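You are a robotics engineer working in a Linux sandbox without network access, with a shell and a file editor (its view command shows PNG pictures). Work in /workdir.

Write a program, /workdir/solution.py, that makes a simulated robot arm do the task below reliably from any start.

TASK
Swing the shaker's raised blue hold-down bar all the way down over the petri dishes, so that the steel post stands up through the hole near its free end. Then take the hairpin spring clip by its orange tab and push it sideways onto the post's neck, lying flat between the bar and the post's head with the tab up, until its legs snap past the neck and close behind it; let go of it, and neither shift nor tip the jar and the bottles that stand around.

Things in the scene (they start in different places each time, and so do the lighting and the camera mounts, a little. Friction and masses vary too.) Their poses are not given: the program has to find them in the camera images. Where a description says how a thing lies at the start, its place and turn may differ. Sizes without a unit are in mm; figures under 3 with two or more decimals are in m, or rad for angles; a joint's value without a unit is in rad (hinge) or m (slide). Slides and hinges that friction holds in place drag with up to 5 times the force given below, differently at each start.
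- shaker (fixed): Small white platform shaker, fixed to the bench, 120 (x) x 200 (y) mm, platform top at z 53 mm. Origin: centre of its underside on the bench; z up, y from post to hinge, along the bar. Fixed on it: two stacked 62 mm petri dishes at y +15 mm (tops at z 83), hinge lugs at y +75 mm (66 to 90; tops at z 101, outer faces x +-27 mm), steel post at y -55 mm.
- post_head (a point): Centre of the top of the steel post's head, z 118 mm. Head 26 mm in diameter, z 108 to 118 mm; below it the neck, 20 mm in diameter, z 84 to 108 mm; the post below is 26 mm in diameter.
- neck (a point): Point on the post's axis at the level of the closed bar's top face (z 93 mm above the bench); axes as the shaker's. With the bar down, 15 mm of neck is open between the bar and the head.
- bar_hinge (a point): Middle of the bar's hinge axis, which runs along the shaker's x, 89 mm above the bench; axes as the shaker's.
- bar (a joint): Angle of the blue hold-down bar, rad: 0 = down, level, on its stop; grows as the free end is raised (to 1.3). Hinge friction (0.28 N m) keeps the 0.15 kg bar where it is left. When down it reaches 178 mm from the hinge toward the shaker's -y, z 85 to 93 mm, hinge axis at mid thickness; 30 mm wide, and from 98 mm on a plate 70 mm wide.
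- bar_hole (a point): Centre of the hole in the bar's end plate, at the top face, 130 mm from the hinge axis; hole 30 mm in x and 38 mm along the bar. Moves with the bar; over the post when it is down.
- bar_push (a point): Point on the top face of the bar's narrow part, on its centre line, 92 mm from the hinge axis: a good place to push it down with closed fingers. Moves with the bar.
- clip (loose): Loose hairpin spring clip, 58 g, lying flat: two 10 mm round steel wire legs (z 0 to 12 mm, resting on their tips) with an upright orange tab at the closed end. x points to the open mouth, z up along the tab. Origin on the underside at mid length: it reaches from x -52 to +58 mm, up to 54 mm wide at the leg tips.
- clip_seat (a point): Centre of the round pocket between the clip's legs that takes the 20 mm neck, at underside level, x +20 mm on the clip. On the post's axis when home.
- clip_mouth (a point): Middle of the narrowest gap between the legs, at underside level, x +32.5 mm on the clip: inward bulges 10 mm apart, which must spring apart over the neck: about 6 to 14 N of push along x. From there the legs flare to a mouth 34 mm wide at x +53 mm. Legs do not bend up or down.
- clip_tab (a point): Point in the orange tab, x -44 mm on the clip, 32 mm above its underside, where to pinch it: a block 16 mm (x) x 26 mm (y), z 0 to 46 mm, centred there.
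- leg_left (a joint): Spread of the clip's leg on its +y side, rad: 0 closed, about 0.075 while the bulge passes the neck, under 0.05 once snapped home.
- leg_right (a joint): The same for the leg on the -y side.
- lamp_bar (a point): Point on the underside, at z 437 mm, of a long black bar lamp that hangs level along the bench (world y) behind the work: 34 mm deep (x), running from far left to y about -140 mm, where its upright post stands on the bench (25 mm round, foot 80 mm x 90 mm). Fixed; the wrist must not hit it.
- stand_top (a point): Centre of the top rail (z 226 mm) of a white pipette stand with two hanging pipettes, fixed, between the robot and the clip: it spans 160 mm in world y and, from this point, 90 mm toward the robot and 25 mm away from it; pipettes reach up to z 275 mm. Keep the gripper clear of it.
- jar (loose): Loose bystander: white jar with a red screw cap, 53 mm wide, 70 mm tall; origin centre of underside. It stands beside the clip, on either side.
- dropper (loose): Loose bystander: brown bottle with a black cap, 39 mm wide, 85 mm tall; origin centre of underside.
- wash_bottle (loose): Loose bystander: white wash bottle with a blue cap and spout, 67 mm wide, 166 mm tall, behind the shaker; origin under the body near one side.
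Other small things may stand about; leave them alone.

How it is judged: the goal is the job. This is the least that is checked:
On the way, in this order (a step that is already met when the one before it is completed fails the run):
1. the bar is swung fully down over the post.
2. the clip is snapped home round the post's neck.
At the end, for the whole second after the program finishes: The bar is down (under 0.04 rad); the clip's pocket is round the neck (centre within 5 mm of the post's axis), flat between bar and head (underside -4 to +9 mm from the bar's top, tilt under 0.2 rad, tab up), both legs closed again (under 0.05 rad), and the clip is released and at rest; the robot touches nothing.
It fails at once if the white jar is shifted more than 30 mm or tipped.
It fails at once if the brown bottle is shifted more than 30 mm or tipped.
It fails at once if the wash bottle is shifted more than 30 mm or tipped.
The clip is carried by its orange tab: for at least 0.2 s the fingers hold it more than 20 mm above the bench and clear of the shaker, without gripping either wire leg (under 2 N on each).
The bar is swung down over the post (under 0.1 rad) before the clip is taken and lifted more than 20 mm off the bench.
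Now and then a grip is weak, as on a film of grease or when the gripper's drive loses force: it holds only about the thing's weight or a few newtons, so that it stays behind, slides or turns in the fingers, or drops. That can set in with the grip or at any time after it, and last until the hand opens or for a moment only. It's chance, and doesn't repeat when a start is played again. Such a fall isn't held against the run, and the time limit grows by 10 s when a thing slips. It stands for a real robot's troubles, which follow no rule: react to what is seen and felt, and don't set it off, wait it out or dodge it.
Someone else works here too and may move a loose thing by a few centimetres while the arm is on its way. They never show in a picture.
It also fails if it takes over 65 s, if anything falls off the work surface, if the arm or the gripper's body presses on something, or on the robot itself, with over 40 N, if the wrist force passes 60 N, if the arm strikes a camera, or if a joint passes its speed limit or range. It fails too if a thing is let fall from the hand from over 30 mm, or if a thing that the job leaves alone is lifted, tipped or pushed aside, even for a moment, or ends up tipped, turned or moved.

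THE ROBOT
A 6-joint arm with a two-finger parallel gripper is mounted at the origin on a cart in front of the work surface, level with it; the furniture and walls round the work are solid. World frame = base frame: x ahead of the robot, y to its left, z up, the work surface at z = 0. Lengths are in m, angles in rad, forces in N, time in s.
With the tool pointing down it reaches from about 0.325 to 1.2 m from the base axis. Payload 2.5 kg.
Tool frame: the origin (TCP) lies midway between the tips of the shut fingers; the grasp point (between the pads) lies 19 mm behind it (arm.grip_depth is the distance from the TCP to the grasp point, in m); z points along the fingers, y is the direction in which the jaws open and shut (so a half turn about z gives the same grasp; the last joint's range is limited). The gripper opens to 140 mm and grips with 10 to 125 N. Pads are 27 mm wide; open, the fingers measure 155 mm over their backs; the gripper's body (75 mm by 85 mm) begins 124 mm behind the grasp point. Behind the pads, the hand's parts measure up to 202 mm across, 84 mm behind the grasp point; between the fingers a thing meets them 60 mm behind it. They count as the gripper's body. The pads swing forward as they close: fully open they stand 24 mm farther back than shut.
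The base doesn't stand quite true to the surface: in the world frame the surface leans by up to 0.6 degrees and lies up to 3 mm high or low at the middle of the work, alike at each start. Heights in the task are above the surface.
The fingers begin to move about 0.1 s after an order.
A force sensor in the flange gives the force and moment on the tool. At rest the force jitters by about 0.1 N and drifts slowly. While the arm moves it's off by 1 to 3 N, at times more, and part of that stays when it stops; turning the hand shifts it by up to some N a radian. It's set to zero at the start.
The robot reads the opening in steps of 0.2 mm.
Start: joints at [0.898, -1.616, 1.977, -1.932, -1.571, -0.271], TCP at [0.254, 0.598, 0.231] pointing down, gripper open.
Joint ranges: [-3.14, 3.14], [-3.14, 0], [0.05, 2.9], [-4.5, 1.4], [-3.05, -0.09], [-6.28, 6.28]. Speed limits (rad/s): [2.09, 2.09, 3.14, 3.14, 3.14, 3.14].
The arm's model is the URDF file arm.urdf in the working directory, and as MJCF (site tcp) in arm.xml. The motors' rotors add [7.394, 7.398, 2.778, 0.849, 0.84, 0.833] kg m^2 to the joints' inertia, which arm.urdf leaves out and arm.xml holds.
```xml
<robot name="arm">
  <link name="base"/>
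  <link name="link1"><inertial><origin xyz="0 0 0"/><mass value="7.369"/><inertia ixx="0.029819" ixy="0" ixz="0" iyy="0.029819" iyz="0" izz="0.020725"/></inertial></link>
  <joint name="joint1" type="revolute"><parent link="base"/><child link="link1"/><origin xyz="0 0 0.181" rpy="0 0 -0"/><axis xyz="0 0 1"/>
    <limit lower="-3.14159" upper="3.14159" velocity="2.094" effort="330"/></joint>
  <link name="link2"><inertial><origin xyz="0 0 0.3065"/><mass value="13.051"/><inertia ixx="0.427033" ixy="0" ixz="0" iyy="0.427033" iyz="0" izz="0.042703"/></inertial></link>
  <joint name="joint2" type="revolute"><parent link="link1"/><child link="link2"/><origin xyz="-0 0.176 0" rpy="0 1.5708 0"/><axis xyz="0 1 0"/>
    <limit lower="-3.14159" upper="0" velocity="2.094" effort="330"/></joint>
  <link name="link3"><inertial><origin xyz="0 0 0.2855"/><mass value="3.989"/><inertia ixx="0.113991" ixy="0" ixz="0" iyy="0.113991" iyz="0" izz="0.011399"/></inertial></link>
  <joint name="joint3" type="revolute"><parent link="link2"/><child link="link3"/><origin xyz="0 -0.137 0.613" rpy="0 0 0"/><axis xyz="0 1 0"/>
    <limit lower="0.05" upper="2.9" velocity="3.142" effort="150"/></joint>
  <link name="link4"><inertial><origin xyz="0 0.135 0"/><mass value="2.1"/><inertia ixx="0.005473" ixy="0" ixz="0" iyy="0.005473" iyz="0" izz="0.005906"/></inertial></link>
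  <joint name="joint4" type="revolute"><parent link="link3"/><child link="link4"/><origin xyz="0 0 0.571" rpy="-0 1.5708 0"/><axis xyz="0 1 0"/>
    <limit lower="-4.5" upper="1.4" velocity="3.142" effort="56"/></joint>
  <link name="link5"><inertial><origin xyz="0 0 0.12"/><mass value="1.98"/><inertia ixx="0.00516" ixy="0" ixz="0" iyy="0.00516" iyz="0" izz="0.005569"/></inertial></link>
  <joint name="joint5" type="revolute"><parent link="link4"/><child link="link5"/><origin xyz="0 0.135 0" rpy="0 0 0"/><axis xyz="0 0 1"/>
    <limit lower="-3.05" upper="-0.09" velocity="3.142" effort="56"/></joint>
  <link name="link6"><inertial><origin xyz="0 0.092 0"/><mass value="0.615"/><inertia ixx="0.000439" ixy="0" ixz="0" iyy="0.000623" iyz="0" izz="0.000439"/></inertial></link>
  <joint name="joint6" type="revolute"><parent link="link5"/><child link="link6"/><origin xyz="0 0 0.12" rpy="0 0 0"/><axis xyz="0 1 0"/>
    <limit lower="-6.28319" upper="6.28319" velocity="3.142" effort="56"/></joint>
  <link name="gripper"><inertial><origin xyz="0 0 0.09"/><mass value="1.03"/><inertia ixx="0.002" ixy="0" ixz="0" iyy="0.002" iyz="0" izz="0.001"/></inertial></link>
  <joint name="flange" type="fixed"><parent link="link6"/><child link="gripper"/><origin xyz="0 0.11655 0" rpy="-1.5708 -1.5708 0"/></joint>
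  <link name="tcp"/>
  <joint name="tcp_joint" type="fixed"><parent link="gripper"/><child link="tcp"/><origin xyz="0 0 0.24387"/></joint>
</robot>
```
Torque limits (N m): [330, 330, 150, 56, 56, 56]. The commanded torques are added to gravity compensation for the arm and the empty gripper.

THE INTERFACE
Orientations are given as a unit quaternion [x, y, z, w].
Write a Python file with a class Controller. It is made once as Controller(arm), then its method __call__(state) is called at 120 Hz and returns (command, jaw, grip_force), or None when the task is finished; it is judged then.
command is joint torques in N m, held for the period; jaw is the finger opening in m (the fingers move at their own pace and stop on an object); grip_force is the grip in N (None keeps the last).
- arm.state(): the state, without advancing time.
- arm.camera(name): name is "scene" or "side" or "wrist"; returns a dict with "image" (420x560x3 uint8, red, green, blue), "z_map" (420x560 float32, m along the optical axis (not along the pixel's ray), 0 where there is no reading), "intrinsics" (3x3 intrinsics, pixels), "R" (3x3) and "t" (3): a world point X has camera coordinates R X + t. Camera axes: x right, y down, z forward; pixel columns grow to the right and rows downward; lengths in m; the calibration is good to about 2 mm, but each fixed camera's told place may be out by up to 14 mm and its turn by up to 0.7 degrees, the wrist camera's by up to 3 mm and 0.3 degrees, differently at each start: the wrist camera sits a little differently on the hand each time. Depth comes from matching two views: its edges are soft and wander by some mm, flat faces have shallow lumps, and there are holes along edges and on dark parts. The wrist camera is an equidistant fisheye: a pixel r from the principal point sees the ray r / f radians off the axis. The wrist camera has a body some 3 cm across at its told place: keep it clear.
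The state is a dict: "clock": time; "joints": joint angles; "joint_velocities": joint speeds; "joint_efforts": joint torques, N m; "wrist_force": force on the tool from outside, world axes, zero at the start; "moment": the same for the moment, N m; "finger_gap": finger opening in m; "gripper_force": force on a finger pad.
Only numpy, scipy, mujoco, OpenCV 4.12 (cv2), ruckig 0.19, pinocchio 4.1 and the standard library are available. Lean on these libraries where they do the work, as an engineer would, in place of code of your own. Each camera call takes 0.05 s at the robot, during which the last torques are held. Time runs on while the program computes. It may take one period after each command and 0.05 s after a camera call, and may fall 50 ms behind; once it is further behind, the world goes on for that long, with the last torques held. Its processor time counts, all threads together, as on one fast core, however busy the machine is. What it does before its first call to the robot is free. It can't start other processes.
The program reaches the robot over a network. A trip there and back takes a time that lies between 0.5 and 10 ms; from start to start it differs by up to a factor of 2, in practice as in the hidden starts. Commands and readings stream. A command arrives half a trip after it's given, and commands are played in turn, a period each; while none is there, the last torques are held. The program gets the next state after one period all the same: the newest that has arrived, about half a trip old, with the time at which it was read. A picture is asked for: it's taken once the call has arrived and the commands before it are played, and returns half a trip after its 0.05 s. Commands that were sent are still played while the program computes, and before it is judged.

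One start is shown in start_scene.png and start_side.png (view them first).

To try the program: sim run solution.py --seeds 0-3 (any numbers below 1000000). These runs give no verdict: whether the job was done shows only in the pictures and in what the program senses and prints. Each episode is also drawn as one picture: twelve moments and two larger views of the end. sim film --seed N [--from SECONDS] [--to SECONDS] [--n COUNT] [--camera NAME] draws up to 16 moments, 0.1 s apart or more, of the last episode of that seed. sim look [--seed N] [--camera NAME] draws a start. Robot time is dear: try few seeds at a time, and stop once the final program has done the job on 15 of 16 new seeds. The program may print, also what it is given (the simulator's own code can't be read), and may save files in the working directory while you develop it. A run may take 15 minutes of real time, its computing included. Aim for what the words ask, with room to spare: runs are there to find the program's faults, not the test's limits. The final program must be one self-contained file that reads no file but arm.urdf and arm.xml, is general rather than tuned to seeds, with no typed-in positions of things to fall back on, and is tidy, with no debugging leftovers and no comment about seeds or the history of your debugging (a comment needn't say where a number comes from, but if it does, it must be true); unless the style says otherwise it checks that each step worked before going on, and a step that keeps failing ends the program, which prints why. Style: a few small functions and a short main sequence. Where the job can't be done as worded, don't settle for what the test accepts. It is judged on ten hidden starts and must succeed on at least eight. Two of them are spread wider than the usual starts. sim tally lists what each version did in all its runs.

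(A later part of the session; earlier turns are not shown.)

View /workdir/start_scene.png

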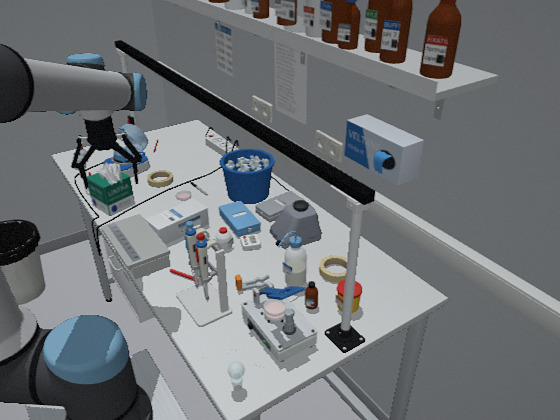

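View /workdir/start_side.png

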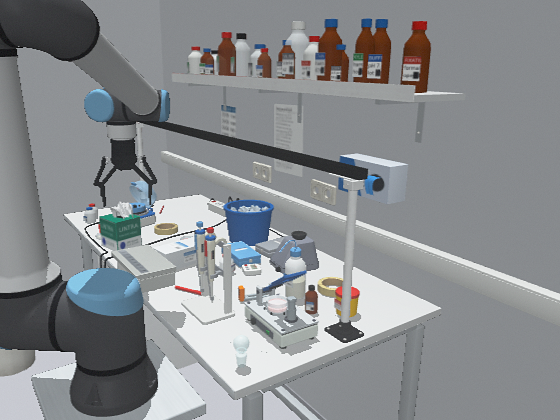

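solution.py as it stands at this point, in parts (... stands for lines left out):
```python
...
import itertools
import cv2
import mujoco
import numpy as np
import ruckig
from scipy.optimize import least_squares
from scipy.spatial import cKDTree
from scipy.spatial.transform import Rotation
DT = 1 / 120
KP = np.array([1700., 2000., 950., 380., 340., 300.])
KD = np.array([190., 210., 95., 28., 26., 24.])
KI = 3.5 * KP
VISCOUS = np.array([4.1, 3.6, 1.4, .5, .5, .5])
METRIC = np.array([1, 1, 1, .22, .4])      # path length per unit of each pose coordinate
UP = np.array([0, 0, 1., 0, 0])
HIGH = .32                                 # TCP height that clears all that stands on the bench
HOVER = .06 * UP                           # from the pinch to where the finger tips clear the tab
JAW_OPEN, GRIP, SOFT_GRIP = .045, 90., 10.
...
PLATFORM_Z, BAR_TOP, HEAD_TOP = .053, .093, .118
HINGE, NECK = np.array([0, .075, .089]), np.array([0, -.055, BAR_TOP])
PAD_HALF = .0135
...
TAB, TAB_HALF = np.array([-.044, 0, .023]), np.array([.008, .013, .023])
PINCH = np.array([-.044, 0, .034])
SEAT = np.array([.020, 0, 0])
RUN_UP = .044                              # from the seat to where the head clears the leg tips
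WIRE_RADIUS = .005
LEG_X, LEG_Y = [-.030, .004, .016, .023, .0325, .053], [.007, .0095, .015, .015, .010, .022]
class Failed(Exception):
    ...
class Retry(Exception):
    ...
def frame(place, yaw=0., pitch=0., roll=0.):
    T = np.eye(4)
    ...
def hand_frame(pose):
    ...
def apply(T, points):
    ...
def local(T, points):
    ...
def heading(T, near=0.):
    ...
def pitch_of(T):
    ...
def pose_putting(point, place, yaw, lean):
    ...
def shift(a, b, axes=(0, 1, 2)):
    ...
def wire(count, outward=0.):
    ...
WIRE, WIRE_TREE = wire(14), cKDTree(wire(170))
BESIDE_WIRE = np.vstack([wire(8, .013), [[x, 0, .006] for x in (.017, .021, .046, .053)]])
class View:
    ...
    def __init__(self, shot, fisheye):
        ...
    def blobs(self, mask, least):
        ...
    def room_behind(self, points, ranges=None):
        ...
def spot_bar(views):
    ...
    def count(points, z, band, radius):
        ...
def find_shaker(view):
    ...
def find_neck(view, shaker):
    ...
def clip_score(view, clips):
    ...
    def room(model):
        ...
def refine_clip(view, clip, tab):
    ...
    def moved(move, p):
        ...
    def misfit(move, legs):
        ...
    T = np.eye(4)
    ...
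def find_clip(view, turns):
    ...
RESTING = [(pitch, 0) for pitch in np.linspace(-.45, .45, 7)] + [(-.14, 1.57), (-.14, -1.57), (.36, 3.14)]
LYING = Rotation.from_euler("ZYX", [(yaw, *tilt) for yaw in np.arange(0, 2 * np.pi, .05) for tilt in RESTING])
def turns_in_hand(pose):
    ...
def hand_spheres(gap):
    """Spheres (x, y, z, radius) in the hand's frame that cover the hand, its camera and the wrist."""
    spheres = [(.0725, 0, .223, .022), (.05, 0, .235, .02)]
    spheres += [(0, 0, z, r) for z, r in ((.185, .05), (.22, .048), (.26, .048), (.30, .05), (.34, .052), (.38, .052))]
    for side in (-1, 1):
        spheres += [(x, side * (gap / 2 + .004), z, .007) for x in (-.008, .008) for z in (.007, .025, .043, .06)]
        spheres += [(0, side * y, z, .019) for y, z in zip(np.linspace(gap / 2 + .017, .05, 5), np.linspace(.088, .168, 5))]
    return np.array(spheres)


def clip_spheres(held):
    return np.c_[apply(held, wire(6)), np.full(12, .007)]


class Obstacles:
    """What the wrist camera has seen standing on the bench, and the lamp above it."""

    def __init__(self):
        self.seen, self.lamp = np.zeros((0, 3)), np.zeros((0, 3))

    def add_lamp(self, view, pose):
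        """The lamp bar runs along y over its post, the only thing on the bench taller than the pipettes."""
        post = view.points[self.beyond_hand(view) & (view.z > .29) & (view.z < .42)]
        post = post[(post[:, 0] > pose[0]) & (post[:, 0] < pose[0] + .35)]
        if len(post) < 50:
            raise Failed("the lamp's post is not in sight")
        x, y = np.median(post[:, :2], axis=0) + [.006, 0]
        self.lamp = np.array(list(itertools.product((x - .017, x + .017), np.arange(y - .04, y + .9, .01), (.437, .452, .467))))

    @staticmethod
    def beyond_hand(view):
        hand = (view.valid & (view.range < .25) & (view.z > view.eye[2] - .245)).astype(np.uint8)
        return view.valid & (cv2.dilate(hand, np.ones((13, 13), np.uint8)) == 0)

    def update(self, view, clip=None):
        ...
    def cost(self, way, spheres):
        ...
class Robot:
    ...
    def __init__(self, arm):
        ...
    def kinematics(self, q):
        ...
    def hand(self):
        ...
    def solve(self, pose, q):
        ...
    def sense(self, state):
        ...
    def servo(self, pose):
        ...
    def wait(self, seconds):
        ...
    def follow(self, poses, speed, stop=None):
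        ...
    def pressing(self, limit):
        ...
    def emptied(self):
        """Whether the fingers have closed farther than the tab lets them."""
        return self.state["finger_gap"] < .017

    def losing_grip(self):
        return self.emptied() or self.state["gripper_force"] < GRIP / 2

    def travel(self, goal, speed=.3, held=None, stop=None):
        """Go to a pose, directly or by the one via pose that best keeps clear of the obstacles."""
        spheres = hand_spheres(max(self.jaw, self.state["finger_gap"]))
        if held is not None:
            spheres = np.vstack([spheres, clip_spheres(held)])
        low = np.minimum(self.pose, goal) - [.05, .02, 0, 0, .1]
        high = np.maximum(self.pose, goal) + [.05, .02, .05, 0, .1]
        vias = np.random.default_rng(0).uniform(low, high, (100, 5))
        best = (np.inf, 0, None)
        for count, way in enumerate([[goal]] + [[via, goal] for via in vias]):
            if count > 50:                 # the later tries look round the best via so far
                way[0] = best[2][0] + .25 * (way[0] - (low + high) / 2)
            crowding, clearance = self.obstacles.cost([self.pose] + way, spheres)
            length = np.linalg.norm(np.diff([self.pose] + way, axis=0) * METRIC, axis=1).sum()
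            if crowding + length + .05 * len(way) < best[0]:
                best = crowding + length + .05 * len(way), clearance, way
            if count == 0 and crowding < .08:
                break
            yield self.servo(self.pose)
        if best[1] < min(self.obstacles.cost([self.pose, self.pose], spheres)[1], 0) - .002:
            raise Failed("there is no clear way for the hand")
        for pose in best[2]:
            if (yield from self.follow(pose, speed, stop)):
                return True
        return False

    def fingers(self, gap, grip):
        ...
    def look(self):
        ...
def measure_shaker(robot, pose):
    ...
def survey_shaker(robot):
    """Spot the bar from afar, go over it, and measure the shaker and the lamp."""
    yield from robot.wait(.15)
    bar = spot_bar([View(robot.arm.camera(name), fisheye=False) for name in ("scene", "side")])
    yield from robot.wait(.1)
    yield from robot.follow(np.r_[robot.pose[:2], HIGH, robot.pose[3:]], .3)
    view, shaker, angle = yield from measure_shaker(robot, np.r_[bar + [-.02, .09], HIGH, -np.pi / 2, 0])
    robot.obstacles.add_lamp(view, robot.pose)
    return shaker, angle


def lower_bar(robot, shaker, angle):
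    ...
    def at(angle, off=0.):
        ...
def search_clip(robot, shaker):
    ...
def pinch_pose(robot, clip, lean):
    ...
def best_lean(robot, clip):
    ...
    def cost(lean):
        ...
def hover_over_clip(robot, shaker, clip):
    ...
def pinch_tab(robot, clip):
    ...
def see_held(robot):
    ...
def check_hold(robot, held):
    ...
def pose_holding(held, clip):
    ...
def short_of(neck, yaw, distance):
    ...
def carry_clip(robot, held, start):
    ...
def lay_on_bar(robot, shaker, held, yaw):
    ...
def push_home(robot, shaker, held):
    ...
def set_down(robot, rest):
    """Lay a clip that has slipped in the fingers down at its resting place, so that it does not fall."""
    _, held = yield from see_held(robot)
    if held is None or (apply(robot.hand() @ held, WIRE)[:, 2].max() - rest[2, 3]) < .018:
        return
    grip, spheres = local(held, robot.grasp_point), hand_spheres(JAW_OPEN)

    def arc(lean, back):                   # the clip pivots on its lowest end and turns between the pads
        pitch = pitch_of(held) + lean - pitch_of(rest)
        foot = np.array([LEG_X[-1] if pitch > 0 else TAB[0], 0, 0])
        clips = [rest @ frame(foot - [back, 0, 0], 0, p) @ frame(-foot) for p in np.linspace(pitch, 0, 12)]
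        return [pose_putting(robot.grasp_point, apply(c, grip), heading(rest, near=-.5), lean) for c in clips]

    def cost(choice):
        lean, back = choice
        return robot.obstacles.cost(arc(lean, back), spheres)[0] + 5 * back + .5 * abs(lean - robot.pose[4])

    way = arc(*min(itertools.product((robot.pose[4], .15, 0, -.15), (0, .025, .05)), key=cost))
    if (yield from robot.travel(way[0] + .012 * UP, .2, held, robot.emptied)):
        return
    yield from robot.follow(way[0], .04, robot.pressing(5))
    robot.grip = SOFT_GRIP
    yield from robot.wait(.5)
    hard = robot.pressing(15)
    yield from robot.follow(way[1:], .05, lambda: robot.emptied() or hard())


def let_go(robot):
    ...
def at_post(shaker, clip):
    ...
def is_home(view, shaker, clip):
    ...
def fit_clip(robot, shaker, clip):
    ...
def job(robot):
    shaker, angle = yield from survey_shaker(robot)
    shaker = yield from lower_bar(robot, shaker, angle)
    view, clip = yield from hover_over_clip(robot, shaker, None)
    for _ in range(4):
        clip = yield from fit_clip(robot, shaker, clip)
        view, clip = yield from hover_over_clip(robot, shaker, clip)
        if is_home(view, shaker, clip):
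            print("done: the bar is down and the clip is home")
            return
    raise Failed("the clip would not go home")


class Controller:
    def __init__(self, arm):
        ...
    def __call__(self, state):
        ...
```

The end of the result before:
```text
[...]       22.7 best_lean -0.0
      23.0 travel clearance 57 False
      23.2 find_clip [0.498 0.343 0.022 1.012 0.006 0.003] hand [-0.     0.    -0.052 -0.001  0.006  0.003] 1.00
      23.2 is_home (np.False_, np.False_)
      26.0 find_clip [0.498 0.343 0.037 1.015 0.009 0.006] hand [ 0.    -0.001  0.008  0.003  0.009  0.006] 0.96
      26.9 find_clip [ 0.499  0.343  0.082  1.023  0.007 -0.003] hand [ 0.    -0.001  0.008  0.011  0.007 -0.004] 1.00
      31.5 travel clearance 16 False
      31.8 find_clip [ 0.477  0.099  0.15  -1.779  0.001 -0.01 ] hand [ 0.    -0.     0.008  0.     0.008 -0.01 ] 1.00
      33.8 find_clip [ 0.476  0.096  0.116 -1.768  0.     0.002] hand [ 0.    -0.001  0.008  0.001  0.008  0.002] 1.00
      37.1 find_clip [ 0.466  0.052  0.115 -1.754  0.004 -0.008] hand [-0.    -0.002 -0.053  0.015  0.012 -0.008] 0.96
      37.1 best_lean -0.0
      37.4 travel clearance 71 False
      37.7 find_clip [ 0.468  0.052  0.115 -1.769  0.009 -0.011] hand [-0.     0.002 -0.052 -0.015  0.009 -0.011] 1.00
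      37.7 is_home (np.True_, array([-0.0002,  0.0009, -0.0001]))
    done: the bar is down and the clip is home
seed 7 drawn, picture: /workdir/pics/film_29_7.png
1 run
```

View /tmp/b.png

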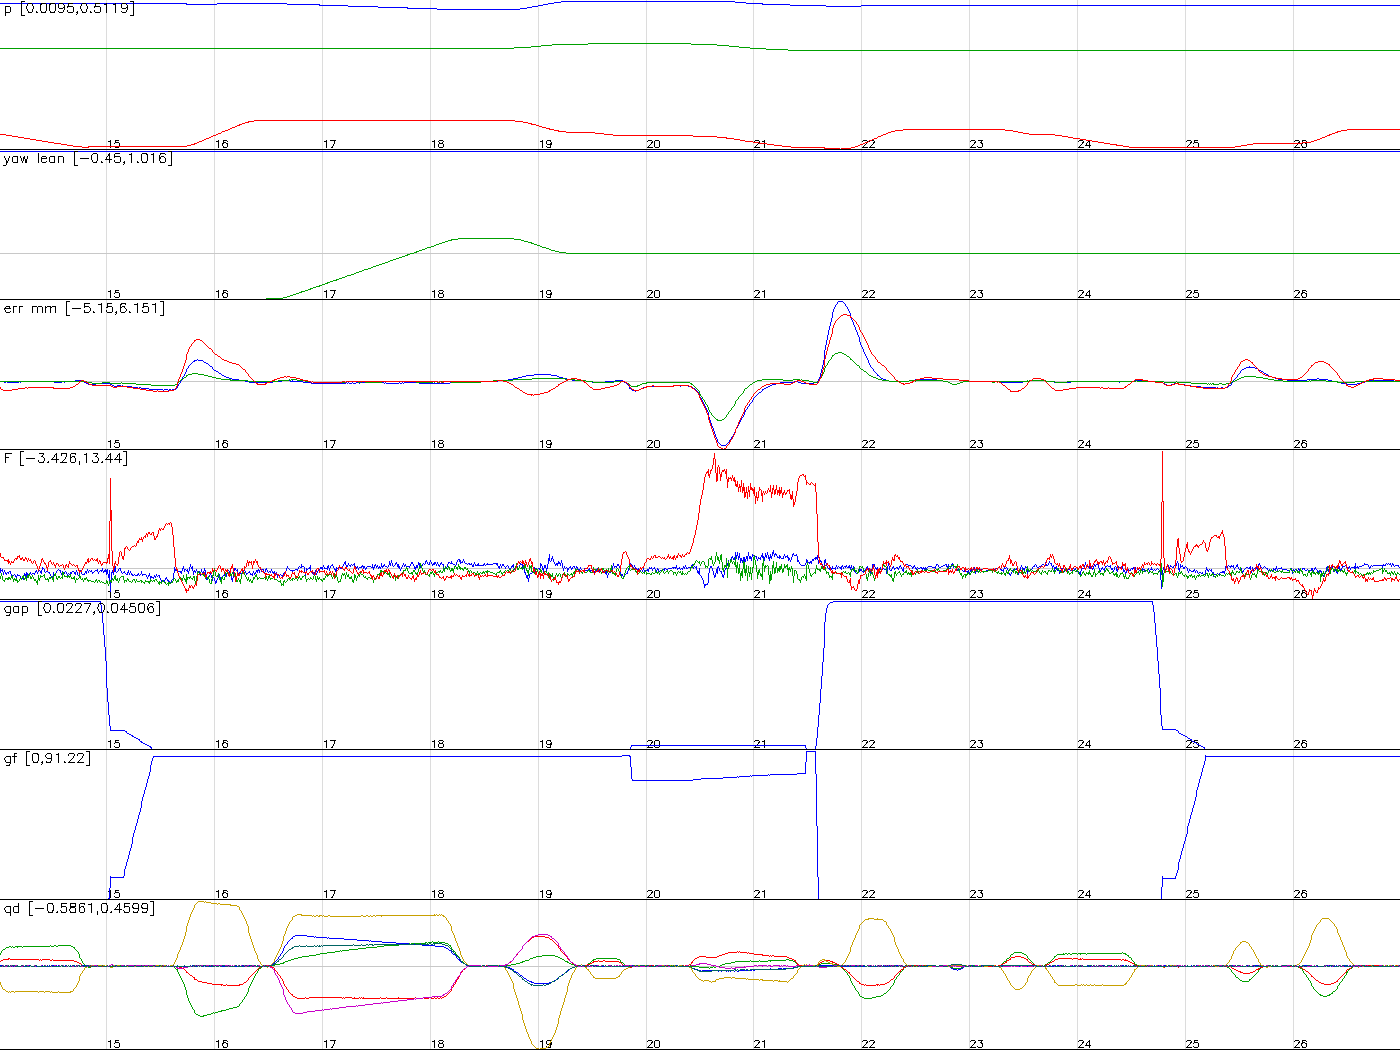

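```bash
cd /workdir; python - <<'E'
s=open('solution.py').read()
def r(a,b,n=1):
    global s
    assert s.count(a)==n,a
    s=s.replace(a,b)
r('''    yield from robot.follow(way[0], .04, robot.pressing(5))
    robot.grip = SOFT_GRIP
    yield from robot.wait(.5)
    hard = robot.pressing(15)
    yield from robot.follow(way[1:], .05, lambda: robot.emptied() or hard())
''','''    hard = robot.pressing(25)
    yield from robot.follow(way, .04, lambda: robot.emptied() or hard())
''')
r('''def travel(self, goal, speed=.3, held=None, stop=None):
        """Go to a pose, directly or by the one via pose that best keeps clear of the obstacles."""''','''def travel(self, goal, speed=.3, held=None, stop=None):
        """As follow, but to one pose: directly, or by the via pose that best keeps clear of the obstacles."""''')
r("def add_lamp(self, view, pose):","def add_lamp(self, view):")
r("post[(post[:, 0] > pose[0]) & (post[:, 0] < pose[0] + .35)]","post[(post[:, 0] > view.eye[0]) & (post[:, 0] < view.eye[0] + .35)]")
r("add_lamp(view, robot.pose)","add_lamp(view)")
r('''    def beyond_hand(view):
''','''    def beyond_hand(view):
        """The pixels that show neither the hand nor its blurred edge."""
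''')
r('''        self.lamp = np.array(list(itertools.product((x - .017, x + .017), np.arange(y - .04, y + .9, .01), (.437, .452, .467))))''','''        across, along, up = (x - .017, x + .017), np.arange(y - .04, y + .9, .01), (.437, .452, .467)
        self.lamp = np.array(list(itertools.product(across, along, up)))''')
r('''        self.seen, self.lamp = np.zeros((0, 3)), np.zeros((0, 3))''','''        self.seen, self.lamp, self.tree = np.zeros((0, 3)), np.zeros((0, 3)), None''')
r('''    spheres += [(0, 0, z, r) for z, r in ((.185, .05), (.22, .048), (.26, .048), (.30, .05), (.34, .052), (.38, .052))]''','''    spheres += [(0, 0, z, .052) for z in np.linspace(.185, .385, 7)]''')
r('''        spheres += [(0, side * y, z, .019) for y, z in zip(np.linspace(gap / 2 + .017, .05, 5), np.linspace(.088, .168, 5))]''','''        spheres += [(0, side * y, z, .019) for y, z in np.linspace((gap / 2 + .017, .088), (.05, .168), 5)]''')
r('''    view, clip = yield from hover_over_clip(robot, shaker, None)''','''    _, clip = yield from hover_over_clip(robot, shaker, None)''')
open('solution.py','w').write(s)
E
cat solution.py; sim run solution.py --seeds 100-107
```

```text
"""Swing the shaker's hold-down bar over the post and lock it with the hairpin clip.

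A hand pose is (x, y, z, yaw, lean): the TCP's place, the heading of the hand's camera side and
its pitch about the jaw axis (positive: the wrist leans toward the camera side). The hand's frame
has x toward the camera, y along the jaws and z up the fingers, like the frame of a held clip.
Everything that takes time is a generator that yields one joint torque command per period.
"""
import itertools

import cv2
import mujoco
import numpy as np
import ruckig
from scipy.optimize import least_squares
from scipy.spatial import cKDTree
from scipy.spatial.transform import Rotation

DT = 1 / 120
KP = np.array([1700., 2000., 950., 380., 340., 300.])
KD = np.array([190., 210., 95., 28., 26., 24.])
KI = 3.5 * KP
VISCOUS = np.array([4.1, 3.6, 1.4, .5, .5, .5])
METRIC = np.array([1, 1, 1, .22, .4])      # path length per unit of each pose coordinate
UP = np.array([0, 0, 1., 0, 0])
HIGH = .32                                 # TCP height that clears all that stands on the bench
HOVER = .06 * UP                           # from the pinch to where the finger tips clear the tab
JAW_OPEN, GRIP, SOFT_GRIP = .045, 90., 10.

# The shaker, in its own frame.
PLATFORM_Z, BAR_TOP, HEAD_TOP = .053, .093, .118
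HINGE, NECK = np.array([0, .075, .089]), np.array([0, -.055, BAR_TOP])
PAD_HALF = .0135

# The clip, in its own frame.
TAB, TAB_HALF = np.array([-.044, 0, .023]), np.array([.008, .013, .023])
PINCH = np.array([-.044, 0, .034])
SEAT = np.array([.020, 0, 0])
RUN_UP = .044                              # from the seat to where the head clears the leg tips
WIRE_RADIUS = .005
LEG_X, LEG_Y = [-.030, .004, .016, .023, .0325, .053], [.007, .0095, .015, .015, .010, .022]


class Failed(Exception):
    """The job cannot be finished."""


class Retry(Exception):
    """This try with the clip went wrong; another may work."""


# ---------------------------------------------------------------- geometry

def frame(place, yaw=0., pitch=0., roll=0.):
    T = np.eye(4)
    T[:3, :3], T[:3, 3] = Rotation.from_euler("ZYX", [yaw, pitch, roll]).as_matrix(), place
    return T


def hand_frame(pose):
    return frame(pose[:3], pose[3], pose[4])


def apply(T, points):
    return points @ T[:3, :3].T + T[:3, 3]


def local(T, points):
    return (points - T[:3, 3]) @ T[:3, :3]


def heading(T, near=0.):
    """Yaw of a frame, taken from its y axis so that it holds at any pitch."""
    return near + (np.arctan2(-T[0, 1], T[1, 1]) - near + np.pi) % (2 * np.pi) - np.pi


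def pitch_of(T):
    return np.arctan2(-T[2, 0], T[2, 2])


def pose_putting(point, place, yaw, lean):
    """The hand pose that puts a point of the hand's frame at a place in the world."""
    return np.r_[place - apply(frame(np.zeros(3), yaw, lean), point), yaw, lean]


def shift(a, b, axes=(0, 1, 2)):
    """How far the clip's legs move, at most, from one frame to another."""
    return np.linalg.norm((apply(a, WIRE) - apply(b, WIRE))[:, axes], axis=1).max()


def wire(count, outward=0.):
    """Points along the centre lines of both legs, or beside them."""
    x = np.linspace(LEG_X[0], LEG_X[-1], count)
    y = np.interp(x, LEG_X, LEG_Y) + outward
    return np.c_[np.r_[x, x], np.r_[y, -y], np.full(2 * count, .006)]


WIRE, WIRE_TREE = wire(14), cKDTree(wire(170))
BESIDE_WIRE = np.vstack([wire(8, .013), [[x, 0, .006] for x in (.017, .021, .046, .053)]])


# ---------------------------------------------------------------- seeing

class View:
    """One picture, as world points with colour masks."""

    def __init__(self, shot, fisheye):
        self.K, self.R, self.t = shot["intrinsics"], shot["R"], shot["t"]
        self.eye = -self.R.T @ self.t
        depth = shot["z_map"]
        rows, cols = np.indices(depth.shape, np.float32)
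        x, y = (cols - self.K[0, 2]) / self.K[0, 0], (rows - self.K[1, 2]) / self.K[1, 1]
        if fisheye:
            angle = np.hypot(x, y) + 1e-9
            x, y = x * np.tan(angle) / angle, y * np.tan(angle) / angle
        self.range = (depth * np.sqrt(1 + x * x + y * y)).astype(np.float32)
        self.points = (np.dstack([x * depth, y * depth, depth]) - self.t) @ self.R
        self.z, self.valid = self.points[..., 2], depth > 0
        hue, sat, val = cv2.split(cv2.cvtColor(shot["image"], cv2.COLOR_RGB2HSV))
        self.blue = self.valid & (hue >= 106) & (hue <= 116) & (sat > 80) & (val > 30)
        self.orange = self.valid & (hue >= 7) & (hue <= 17) & (sat > 110) & (val > 45)

    def blobs(self, mask, least):
        """The point sets of a mask's connected parts, largest first."""
        joined = cv2.dilate(mask.astype(np.uint8), np.ones((3, 3), np.uint8))
        labels = cv2.connectedComponents(joined)[1][mask]
        sizes, points = np.bincount(labels), self.points[mask]
        return [points[labels == i] for i in np.argsort(-sizes) if sizes[i] >= least]

    def room_behind(self, points, ranges=None):
        """How far the wrist camera sees past each point; NaN where it has no reading."""
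        ranges = self.range if ranges is None else ranges
        p = points @ self.R.T + self.t
        off = np.hypot(p[..., 0], p[..., 1]) + 1e-9
        scale = np.arctan2(off, p[..., 2]) / off
        col = np.rint(self.K[0, 2] + self.K[0, 0] * scale * p[..., 0]).astype(int)
        row = np.rint(self.K[1, 2] + self.K[1, 1] * scale * p[..., 1]).astype(int)
        inside = (row >= 0) & (row < ranges.shape[0]) & (col >= 0) & (col < ranges.shape[1])
        seen = np.where(inside, ranges[row * inside, col * inside], 0)
        return np.where(seen > 0, seen - np.linalg.norm(p, axis=-1), np.nan)


def spot_bar(views):
    """Rough place of the bar from the fixed cameras: blue in the air, over a platform that is not blue."""
    def count(points, z, band, radius):
        layer = points[abs(points[:, 2] - z) < band, :2]
        return cKDTree(layer).query_ball_point(places, radius, return_length=True)

    blue = np.vstack([v.points[v.blue] for v in views])
    other = np.vstack([v.points[v.valid & ~v.blue] for v in views])
    high = blue[abs(blue[:, 2] - .15) < .06, :2]
    places = high[::1 + len(high) // 300]
    votes = (count(blue, .15, .06, .07) - 3 * count(blue, .03, .03, .15)) * count(other, PLATFORM_Z, .025, .09)
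    if votes.max(initial=0) <= 0:
        raise Failed("the blue bar is not in sight")
    return np.median(high[np.linalg.norm(high - places[votes.argmax()], axis=1) < .1], axis=0)


def find_shaker(view):
    """The shaker's frame, from its platform's outline, and the bar's angle; or None."""
    close = view.valid & (np.linalg.norm(view.points[..., :2] - view.eye[:2], axis=-1) < .22)
    level = (close & (abs(view.z - PLATFORM_Z) < .009)).astype(np.uint8)
    level = cv2.morphologyEx(level, cv2.MORPH_CLOSE, np.ones((3, 3), np.uint8))
    level = cv2.morphologyEx(level, cv2.MORPH_OPEN, np.ones((5, 5), np.uint8)) > 0
    parts = view.blobs(level & close & (abs(view.z - PLATFORM_Z) < .009), 300)
    for count in (3, 2, 1):                # the bar may cut the platform's picture in pieces
        for chosen in itertools.combinations(parts[:5], count):
            top = np.vstack(chosen)
            centre, size, degrees = cv2.minAreaRect(top[:, :2].astype(np.float32))
            if abs(min(size) - .120) > .008 or abs(max(size) - .200) > .010:
                continue
            yaw = np.radians(degrees) + (np.pi / 2 if size[0] > size[1] else 0)
            yaw = (yaw + np.pi / 2) % np.pi - np.pi / 2       # the hinge is the end on the left
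            shaker = frame(np.r_[centre, np.median(top[:, 2]) - PLATFORM_Z], yaw)
            bar = local(shaker, view.points[view.blue & close]) - HINGE
            radius = np.hypot(bar[:, 1], bar[:, 2])
            on_bar = (abs(bar[:, 0]) < .035) & (radius > .07) & (radius < .18) & (bar[:, 1] < 0)
            if on_bar.sum() > 200:
                angles = np.arctan2(bar[on_bar, 2], -bar[on_bar, 1]) - .004 / radius[on_bar]
                return shaker, np.median(angles)
    return None


def find_neck(view, shaker):
    """The post's axis at the level of the closed bar's top, from the top of its head."""
    p = local(shaker, view.points[view.valid]) - NECK
    head = p[(np.hypot(p[:, 0], p[:, 1]) < .025) & (abs(p[:, 2] + BAR_TOP - HEAD_TOP) < .008)]
    if len(head) < 100:
        raise Failed("the post's head is not in sight")
    top = np.percentile(head[:, 2], 70)
    centre = head[head[:, 2] > top - .0025].mean(0)
    return apply(shaker, NECK + [centre[0], centre[1], top + BAR_TOP - HEAD_TOP])


def clip_score(view, clips):
    """For a stack of clip frames: how well the picture shows wire on the legs and none beside them."""
    def room(model):
        return view.room_behind(model @ clips[:, :3, :3].transpose(0, 2, 1) + clips[:, None, :3, 3])
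    on, beside = room(WIRE) + WIRE_RADIUS, room(BESIDE_WIRE) + WIRE_RADIUS
    return (abs(on - .001) < .005).mean(1) * (1 - (abs(beside) < .005).mean(1))


def refine_clip(view, clip, tab):
    """Fit the clip's shape to the orange points and to the points on the legs."""
    points = view.points[view.valid & ~view.orange]
    points = local(clip, points[np.abs(points - clip[:3, 3]).max(1) < .07])
    tab, eye = local(clip, tab[::1 + len(tab) // 200]), local(clip, view.eye)
    eye, move = eye / np.linalg.norm(eye), np.zeros(6)

    def moved(move, p):
        return Rotation.from_rotvec(move[3:]).apply(p) + move[:3]

    def misfit(move, legs):
        out = abs(moved(move, tab) - TAB) - TAB_HALF
        off_tab = np.linalg.norm(np.maximum(out, 0), axis=1) + np.minimum(out.max(1), 0)
        return np.r_[off_tab, WIRE_TREE.query(moved(move, legs))[0] - WIRE_RADIUS]

    for reach in (.005, .003):
        p = moved(move, points)
        distance, nearest = WIRE_TREE.query(p, distance_upper_bound=WIRE_RADIUS + reach)
        facing = (p - WIRE_TREE.data[nearest % WIRE_TREE.n]) @ eye > .3 * distance
        legs = points[facing][::1 + facing.sum() // 300]
        move = least_squares(misfit, move, args=(legs,), loss="soft_l1", f_scale=.001,
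                             x_scale=[1, 1, 1, 20, 20, 20], max_nfev=8).x
    T = np.eye(4)
    T[:3, :3], T[:3, 3] = Rotation.from_rotvec(move[3:]).as_matrix(), move[:3]
    return clip @ np.linalg.inv(T)


def find_clip(view, turns):
    """The clip's frame, searched among the given rotations about each orange blob, or None."""
    best, R = (.3, None, None), turns.as_matrix()
    for tab in view.blobs(view.orange & (view.z > -.02) & (view.range < .8), 30)[:6]:
        low, high = np.percentile(tab[::1 + len(tab) // 80] @ R, [6, 94], axis=1)
        facing = (view.eye - tab.mean(0)) @ R > 0
        whole = high - low > 1.5 * TAB_HALF
        centre = np.where(whole & (TAB_HALF < .02), (low + high) / 2,
                          np.where(facing, high - TAB_HALF, low + TAB_HALF))
        clips = np.tile(np.eye(4), (len(R), 1, 1))
        clips[:, :3, :3], clips[:, :3, 3] = R, np.einsum("nij,nj->ni", R, centre - TAB)
        scores = clip_score(view, clips)
        if scores.max() > best[0]:
            best = scores.max(), clips[scores.argmax()], tab
    if best[1] is None:
        return None
    clip = refine_clip(view, *best[1:])
    return clip if clip_score(view, clip[None])[0] > .45 else None


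# Pitch and roll of a loose clip: upright, propped on something, on either side, or upside down.
RESTING = [(pitch, 0) for pitch in np.linspace(-.45, .45, 7)] + [(-.14, 1.57), (-.14, -1.57), (.36, 3.14)]
LYING = Rotation.from_euler("ZYX", [(yaw, *tilt) for yaw in np.arange(0, 2 * np.pi, .05) for tilt in RESTING])


def turns_in_hand(pose):
    return Rotation.from_euler("ZYX", [[pose[3], pitch, 0] for pitch in np.arange(-.6, 1.6, .03)])


# ---------------------------------------------------------------- keeping clear

def hand_spheres(gap):
    """Spheres (x, y, z, radius) in the hand's frame that cover the hand, its camera and the wrist."""
    spheres = [(.0725, 0, .223, .022), (.05, 0, .235, .02)]
    spheres += [(0, 0, z, .052) for z in np.linspace(.185, .385, 7)]
    for side in (-1, 1):
        spheres += [(x, side * (gap / 2 + .004), z, .007) for x in (-.008, .008) for z in (.007, .025, .043, .06)]
        spheres += [(0, side * y, z, .019) for y, z in np.linspace((gap / 2 + .017, .088), (.05, .168), 5)]
    return np.array(spheres)


def clip_spheres(held):
    return np.c_[apply(held, wire(6)), np.full(12, .007)]


class Obstacles:
    """What the wrist camera has seen standing on the bench, and the lamp above it."""

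    def __init__(self):
        self.seen, self.lamp, self.tree = np.zeros((0, 3)), np.zeros((0, 3)), None

    def add_lamp(self, view):
        """The lamp bar runs along y over its post, the only thing on the bench taller than the pipettes."""
        post = view.points[self.beyond_hand(view) & (view.z > .29) & (view.z < .42)]
        post = post[(post[:, 0] > view.eye[0]) & (post[:, 0] < view.eye[0] + .35)]
        if len(post) < 50:
            raise Failed("the lamp's post is not in sight")
        x, y = np.median(post[:, :2], axis=0) + [.006, 0]
        across, along, up = (x - .017, x + .017), np.arange(y - .04, y + .9, .01), (.437, .452, .467)
        self.lamp = np.array(list(itertools.product(across, along, up)))

    @staticmethod
    def beyond_hand(view):
        """The pixels that show neither the hand nor its blurred edge."""
        hand = (view.valid & (view.range < .25) & (view.z > view.eye[2] - .245)).astype(np.uint8)
        return view.valid & (cv2.dilate(hand, np.ones((13, 13), np.uint8)) == 0)

    def update(self, view, clip=None):
        """Add what the view shows; forget what it sees through, and the clip itself."""
        nearest = cv2.erode(np.where(view.valid, view.range, np.float32(9)), np.ones((5, 5), np.uint8))
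        kept = self.seen[~(view.room_behind(self.seen, nearest * view.valid) > .012)]
        new = view.points[::2, ::2][(self.beyond_hand(view) & (view.z > .02) & (view.range < .75))[::2, ::2]]
        points = np.vstack([kept, new])
        if clip is not None:
            p = local(clip, points)
            tab = (np.hypot(p[:, 0] - TAB[0], p[:, 1]) < .035) & (abs(p[:, 2] - TAB[2]) < .029)
            points = points[~tab & (WIRE_TREE.query(p, distance_upper_bound=.011)[0] > .011)]
        cells = np.floor(points / .005).astype(int) @ [1, 1000, 1000000]
        self.seen = points[np.unique(cells, return_index=True)[1]]
        self.tree = cKDTree(np.vstack([self.seen, self.lamp]), balanced_tree=False)

    def cost(self, way, spheres):
        """How much a way through poses crowds the obstacles, and its least clearance."""
        steps = np.linalg.norm(np.diff(way, axis=0) * METRIC, axis=1)
        along = np.r_[0, np.cumsum(steps)]
        samples = np.linspace(0, along[-1], 3 + int(along[-1] / .015))
        poses = np.array([np.interp(samples, along, column) for column in np.transpose(way)]).T
        R = Rotation.from_euler("ZY", poses[:, 3:]).as_matrix()
< truncated lines 317-425 >
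...self.pose] + way, spheres)
            length = np.linalg.norm(np.diff([self.pose] + way, axis=0) * METRIC, axis=1).sum()
            if crowding + length + .05 * len(way) < best[0]:
                best = crowding + length + .05 * len(way), clearance, way
            if count == 0 and crowding < .08:
                break
            yield self.servo(self.pose)
        if best[1] < min(self.obstacles.cost([self.pose, self.pose], spheres)[1], 0) - .002:
            raise Failed("there is no clear way for the hand")
        for pose in best[2]:
            if (yield from self.follow(pose, speed, stop)):
                return True
        return False

    def fingers(self, gap, grip):
        """Order an opening and wait until the fingers rest."""
        self.jaw, self.grip = gap, grip
        yield from self.wait(.12)
        for _ in range(20):
            before = self.state["finger_gap"]
            yield from self.wait(.06)
            if abs(self.state["finger_gap"] - before) < .0003:
                break

    def look(self):
        yield from self.wait(.15)
        view = View(self.arm.camera("wrist"), fisheye=True)
        yield from self.wait(.05)
        return view


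# ---------------------------------------------------------------- the job

def measure_shaker(robot, pose):
    """Look down on the shaker from a pose, or from near it; return the view, its frame and the bar's angle."""
    for aside in ([0, 0, 0], [-.01, .04, .03], [-.01, -.05, .03]):
        yield from robot.follow(pose + np.r_[aside, 0, 0], .4)
        view = yield from robot.look()
        if found := find_shaker(view):
            return view, *found
    raise Failed("the shaker is not in sight")


def survey_shaker(robot):
    """Spot the bar from afar, go over it, and measure the shaker and the lamp."""
    yield from robot.wait(.15)
    bar = spot_bar([View(robot.arm.camera(name), fisheye=False) for name in ("scene", "side")])
    yield from robot.wait(.1)
    yield from robot.follow(np.r_[robot.pose[:2], HIGH, robot.pose[3:]], .3)
    view, shaker, angle = yield from measure_shaker(robot, np.r_[bar + [-.02, .09], HIGH, -np.pi / 2, 0])
    robot.obstacles.add_lamp(view)
    return shaker, angle


def lower_bar(robot, shaker, angle):
    """Push the bar round its hinge with the front edge of the shut fingers until it meets its stop."""
    def at(angle, off=0.):
        edge = HINGE + Rotation.from_euler("x", -angle).apply([0, -.094, .004 + off])
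        return np.r_[apply(shaker, edge + [0, PAD_HALF, 0]), heading(shaker) - np.pi / 2, 0]

    for _ in range(3):
        start = at(angle + .17)
        yield from robot.follow(np.r_[start[:2], HIGH, start[3:]], .3)
        yield from robot.follow(start, .25, robot.pressing(12))
        hard = robot.pressing(28)
        arc = np.linspace(angle + .17, .07, 200)
        if not (yield from robot.follow([at(a) for a in arc], .07, hard)):
            yield from robot.follow(at(0, -.008), .012, hard)
        yield from robot.follow(robot.pose + .03 * UP, .15)
        above = np.r_[apply(shaker, np.array([-.01, .07, .26])), start[3:]]
        view, shaker, angle = yield from measure_shaker(robot, above)
        if angle < .025:
            robot.obstacles.update(view)
            return shaker
    raise Failed(f"the bar does not go down (still at {angle:.2f} rad)")


def search_clip(robot, shaker):
    """Look for the clip from above, along the bench to the left of the shaker."""
    for left in (.23, .05, .38):
        x = robot.obstacles.lamp[0, 0] - .16
        yield from robot.travel(np.array([x, shaker[1, 3] + left, HIGH, 0, 0]))
        view = yield from robot.look()
        clip = find_clip(view, LYING)
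        robot.obstacles.update(view, clip)
        if clip is not None:
            return clip
    raise Failed("the clip is not in sight")


def pinch_pose(robot, clip, lean):
    return pose_putting(robot.grasp_point, apply(clip, PINCH), heading(clip, near=-.5), lean)


def best_lean(robot, clip):
    """The lean of the pinch that keeps the hand clear of the stand, the lamp and the bottles."""
    def cost(lean):
        pose = pinch_pose(robot, clip, lean)
        return robot.obstacles.cost([pose + HOVER, pose], hand_spheres(JAW_OPEN))[0] + .5 * abs(lean - pitch_of(clip))
    return min(np.arange(-.2, .31, .05), key=cost)


def hover_over_clip(robot, shaker, clip):
    """Bring the open fingers over the tab, looking again until the clip is where it was expected."""
    robot.jaw = JAW_OPEN
    for _ in range(5):
        if clip is None:
            clip = yield from search_clip(robot, shaker)
        if clip[2, 2] < .85:
            raise Failed("the clip has fallen over and its tab cannot be pinched from above")
        yield from robot.travel(pinch_pose(robot, clip, best_lean(robot, clip)) + HOVER)
        view = yield from robot.look()
        expected, clip = clip, find_clip(view, LYING)
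        robot.obstacles.update(view, clip)
        if clip is not None and shift(expected, clip) < .012:
            return view, clip
    raise Failed("the clip is never where it was last seen")


def pinch_tab(robot, clip):
    """Go down round the tab and close on it; return the clip's frame in the hand."""
    pose = pinch_pose(robot, clip, robot.pose[4])
    yield from robot.follow(pose + .045 * UP, .1)
    if (yield from robot.follow(pose, .06, robot.pressing(8))):
        raise Retry("the fingers met something on the way down")
    yield from robot.fingers(0, SOFT_GRIP)
    for grip in np.linspace(SOFT_GRIP, GRIP, 36):
        robot.grip = grip
        yield from robot.wait(DT)
    yield from robot.wait(.15)
    if robot.emptied() or robot.state["finger_gap"] > 2 * TAB_HALF[1] + .002:
        raise Retry("the fingers did not close on the tab")
    return np.linalg.inv(robot.hand()) @ clip


def see_held(robot):
    """A view, and the clip's frame in the hand or None if the fingers do not hold it."""
    view = yield from robot.look()
    clip = None if robot.emptied() else find_clip(view, turns_in_hand(robot.pose))
    return view, None if clip is None else np.linalg.inv(robot.hand()) @ clip


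def check_hold(robot, held):
    """As see_held, but the clip must sit in the hand as before."""
    view, now = yield from see_held(robot)
    if now is None or robot.losing_grip() or shift(held, now, axes=[0, 2]) > .006:
        raise Retry("the clip slipped")
    return view, now


def pose_holding(held, clip):
    """The hand pose that puts the held clip's seat and heading where they are in this frame, level."""
    yaw = heading(clip, near=-.5) - heading(held)
    return pose_putting(apply(held, SEAT), apply(clip, SEAT), yaw, -pitch_of(held))


def short_of(neck, yaw, distance):
    """The frame of a clip on the bar, mouth to the post, with its seat this far short of it."""
    return frame(neck, yaw) @ frame(-SEAT - [distance, 0, 0])


def carry_clip(robot, held, start):
    """Lift the clip, checking that it comes along, and take it to above its start on the bar."""
    for rise in (.015, .045):
        yield from robot.follow(robot.pose + rise * UP, .15, robot.losing_grip)
        _, held = yield from check_hold(robot, held)
    knock = robot.pressing(18)
    if (yield from robot.travel(pose_holding(held, start) + .035 * UP, .22, held, lambda: robot.losing_grip() or knock())):
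        raise Retry("the clip slipped or struck something on the way")
    return held


def lay_on_bar(robot, shaker, held, yaw):
    """Line the clip up with the post and lower it until it touches the bar."""
    view, held = yield from check_hold(robot, held)
    pose = pose_holding(held, short_of(find_neck(view, shaker), yaw, RUN_UP))
    yield from robot.follow(np.r_[pose[:2], robot.pose[2], pose[3:]], .08)
    if (yield from robot.follow(pose + .005 * UP, .06, robot.pressing(8))):
        raise Retry("the clip met something above the bar")
    yield from robot.wait(.15)
    yield from robot.follow(pose - .004 * UP, .01, robot.pressing(3.5))
    yield from robot.follow(np.r_[pose[:2], robot.hand()[2, 3] + .0007, pose[3:]], .02)
    return held


def push_home(robot, shaker, held):
    """Slide the clip along the bar until its seat is on the post's axis."""
    view, held = yield from check_hold(robot, held)
    neck, clip = find_neck(view, shaker), robot.hand() @ held
    jam = robot.pressing(30)
    for distance in (local(clip, neck)[0] - SEAT[0], 0):
        way = apply(short_of(neck, heading(clip), distance), SEAT) - apply(hand_frame(robot.pose) @ held, SEAT)
        if (yield from robot.follow(robot.pose + np.r_[way[:2], 0, 0, 0], .03, lambda: robot.losing_grip() or jam())):
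            raise Retry("the clip slipped or jammed in the push")
    yield from robot.wait(.3)


def set_down(robot, rest):
    """Lay a clip that has slipped in the fingers down at its resting place, so that it does not fall."""
    _, held = yield from see_held(robot)
    if held is None or (apply(robot.hand() @ held, WIRE)[:, 2].max() - rest[2, 3]) < .018:
        return
    grip, spheres = local(held, robot.grasp_point), hand_spheres(JAW_OPEN)

    def arc(lean, back):                   # the clip pivots on its lowest end and turns between the pads
        pitch = pitch_of(held) + lean - pitch_of(rest)
        foot = np.array([LEG_X[-1] if pitch > 0 else TAB[0], 0, 0])
        clips = [rest @ frame(foot - [back, 0, 0], 0, p) @ frame(-foot) for p in np.linspace(pitch, 0, 12)]
        return [pose_putting(robot.grasp_point, apply(c, grip), heading(rest, near=-.5), lean) for c in clips]

    def cost(choice):
        lean, back = choice
        return robot.obstacles.cost(arc(lean, back), spheres)[0] + 5 * back + .5 * abs(lean - robot.pose[4])

    way = arc(*min(itertools.product((robot.pose[4], .15, 0, -.15), (0, .025, .05)), key=cost))
    if (yield from robot.travel(way[0] + .012 * UP, .2, held, robot.emptied)):
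        return
    hard = robot.pressing(25)
    yield from robot.follow(way, .04, lambda: robot.emptied() or hard())


def let_go(robot):
    """Open, rise if the lamp leaves room, and look; return the clip's frame if it lies in sight."""
    yield from robot.fingers(JAW_OPEN, GRIP)
    above = robot.pose + HOVER
    if robot.pose[2] < HOVER[2] or robot.obstacles.cost([above, above], hand_spheres(JAW_OPEN))[1] > .008:
        yield from robot.follow(above, .15)
    view = yield from robot.look()
    clip = find_clip(view, LYING)
    robot.obstacles.update(view, clip)
    return clip


def at_post(shaker, clip):
    """Whether the clip lies on the bar with the post before its mouth or between its legs."""
    x, y, z = local(clip, apply(shaker, NECK))
    return 0 < x < SEAT[0] + RUN_UP + .01 and abs(y) < .012 and abs(z) < .006 and clip[2, 2] > np.cos(.12)


def is_home(view, shaker, clip):
    return at_post(shaker, clip) and np.hypot(*(apply(clip, SEAT) - find_neck(view, shaker))[:2]) < .0035


def fit_clip(robot, shaker, clip):
    """One try: pinch the clip, bring it to the post from the hinge's side and snap it on."""
    rest, yaw = clip, heading(shaker) - np.pi / 2
    try:
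        held = yield from pinch_tab(robot, clip)
        if not at_post(shaker, clip):
            start = short_of(apply(shaker, NECK), yaw, RUN_UP + .003)
            held = yield from carry_clip(robot, held, start)
            rest = start
            held = yield from lay_on_bar(robot, shaker, held, yaw)
        yield from push_home(robot, shaker, held)
    except Retry as trouble:
        print(f"{robot.state['clock']:.1f} s: {trouble}")
        yield from set_down(robot, rest)
    return (yield from let_go(robot))


def job(robot):
    shaker, angle = yield from survey_shaker(robot)
    shaker = yield from lower_bar(robot, shaker, angle)
    _, clip = yield from hover_over_clip(robot, shaker, None)
    for _ in range(4):
        clip = yield from fit_clip(robot, shaker, clip)
        view, clip = yield from hover_over_clip(robot, shaker, clip)
        if is_home(view, shaker, clip):
            print("done: the bar is down and the clip is home")
            return
    raise Failed("the clip would not go home")


class Controller:
    def __init__(self, arm):
        self.robot = Robot(arm)
        self.job = job(self.robot)

    def __call__(self, state):
        self.robot.sense(state)
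        try:
            return next(self.job), self.robot.jaw, self.robot.grip
        except StopIteration:
            return None
        except Failed as reason:
            print(f"stopped: {reason}")
            return None
seed 100: ran (5.26 s)
  peaks (forces smoothed over 0.04 s; joint_speed as a share of its limit): {'wrist_N': 1.55, 'joint_speed': 0.3}
  printed:
    stopped: the lamp's post is not in sight
seed 101: ran (29.57 s, 0.28 s of it while the program computed)
  peaks (forces smoothed over 0.04 s; joint_speed as a share of its limit): {'wrist_N': 29.06, 'joint_speed': 0.31}
  printed:
    done: the bar is down and the clip is home
seed 102: ran (35.38 s, 0.4 s of it while the program computed)
  peaks (forces smoothed over 0.04 s; joint_speed as a share of its limit): {'wrist_N': 30.99, 'joint_speed': 0.32}; upsets: ['clip was moved 26 mm at 12.2 s']
  printed:
    16.9 s: the clip slipped
    done: the bar is down and the clip is home
seed 103: ran (29.51 s, 0.23 s of it while the program computed)
  peaks (forces smoothed over 0.04 s; joint_speed as a share of its limit): {'wrist_N': 29.83, 'joint_speed': 0.31}; upsets: ['clip was moved 18 mm at 12.3 s']
  printed:
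    done: the bar is down and the clip is home
seed 104: ran (28.91 s, 0.32 s of it while the program computed)
  peaks (forces smoothed over 0.04 s; joint_speed as a share of its limit): {'wrist_N': 31.15, 'joint_speed': 0.32}
  printed:
    done: the bar is down and the clip is home
seed 105: ran (29.19 s, 0.22 s of it while the program computed)
  peaks (forces smoothed over 0.04 s; joint_speed as a share of its limit): {'wrist_N': 28.82, 'joint_speed': 0.31}; upsets: ['clip was moved 29 mm at 12.2 s']
  printed:
    done: the bar is down and the clip is home
seed 106: ran (28.94 s, 0.11 s of it while the program computed)
  peaks (forces smoothed over 0.04 s; joint_speed as a share of its limit): {'wrist_N': 28.14, 'joint_speed': 0.32}
  printed:
    done: the bar is down and the clip is home
seed 107: ran (27.09 s, 0.17 s of it while the program computed)
  peaks (forces smoothed over 0.04 s; joint_speed as a share of its limit): {'wrist_N': 31.4, 'joint_speed': 0.31}
  printed:
    done: the bar is down and the clip is home
seed 100 drawn, picture: /workdir/pics/film_37_100.png
seed 101 drawn, picture: /workdir/pics/film_37_101.png
seed 102 drawn, picture: /workdir/pics/film_37_102.png
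seed 103 drawn, picture: /workdir/pics/film_37_103.png
seed 104 drawn, picture: /workdir/pics/film_37_104.png
seed 105 drawn, picture: /workdir/pics/film_37_105.png
seed 106 drawn, picture: /workdir/pics/film_37_106.png
seed 107 drawn, picture: /workdir/pics/film_37_107.png
8 run
```

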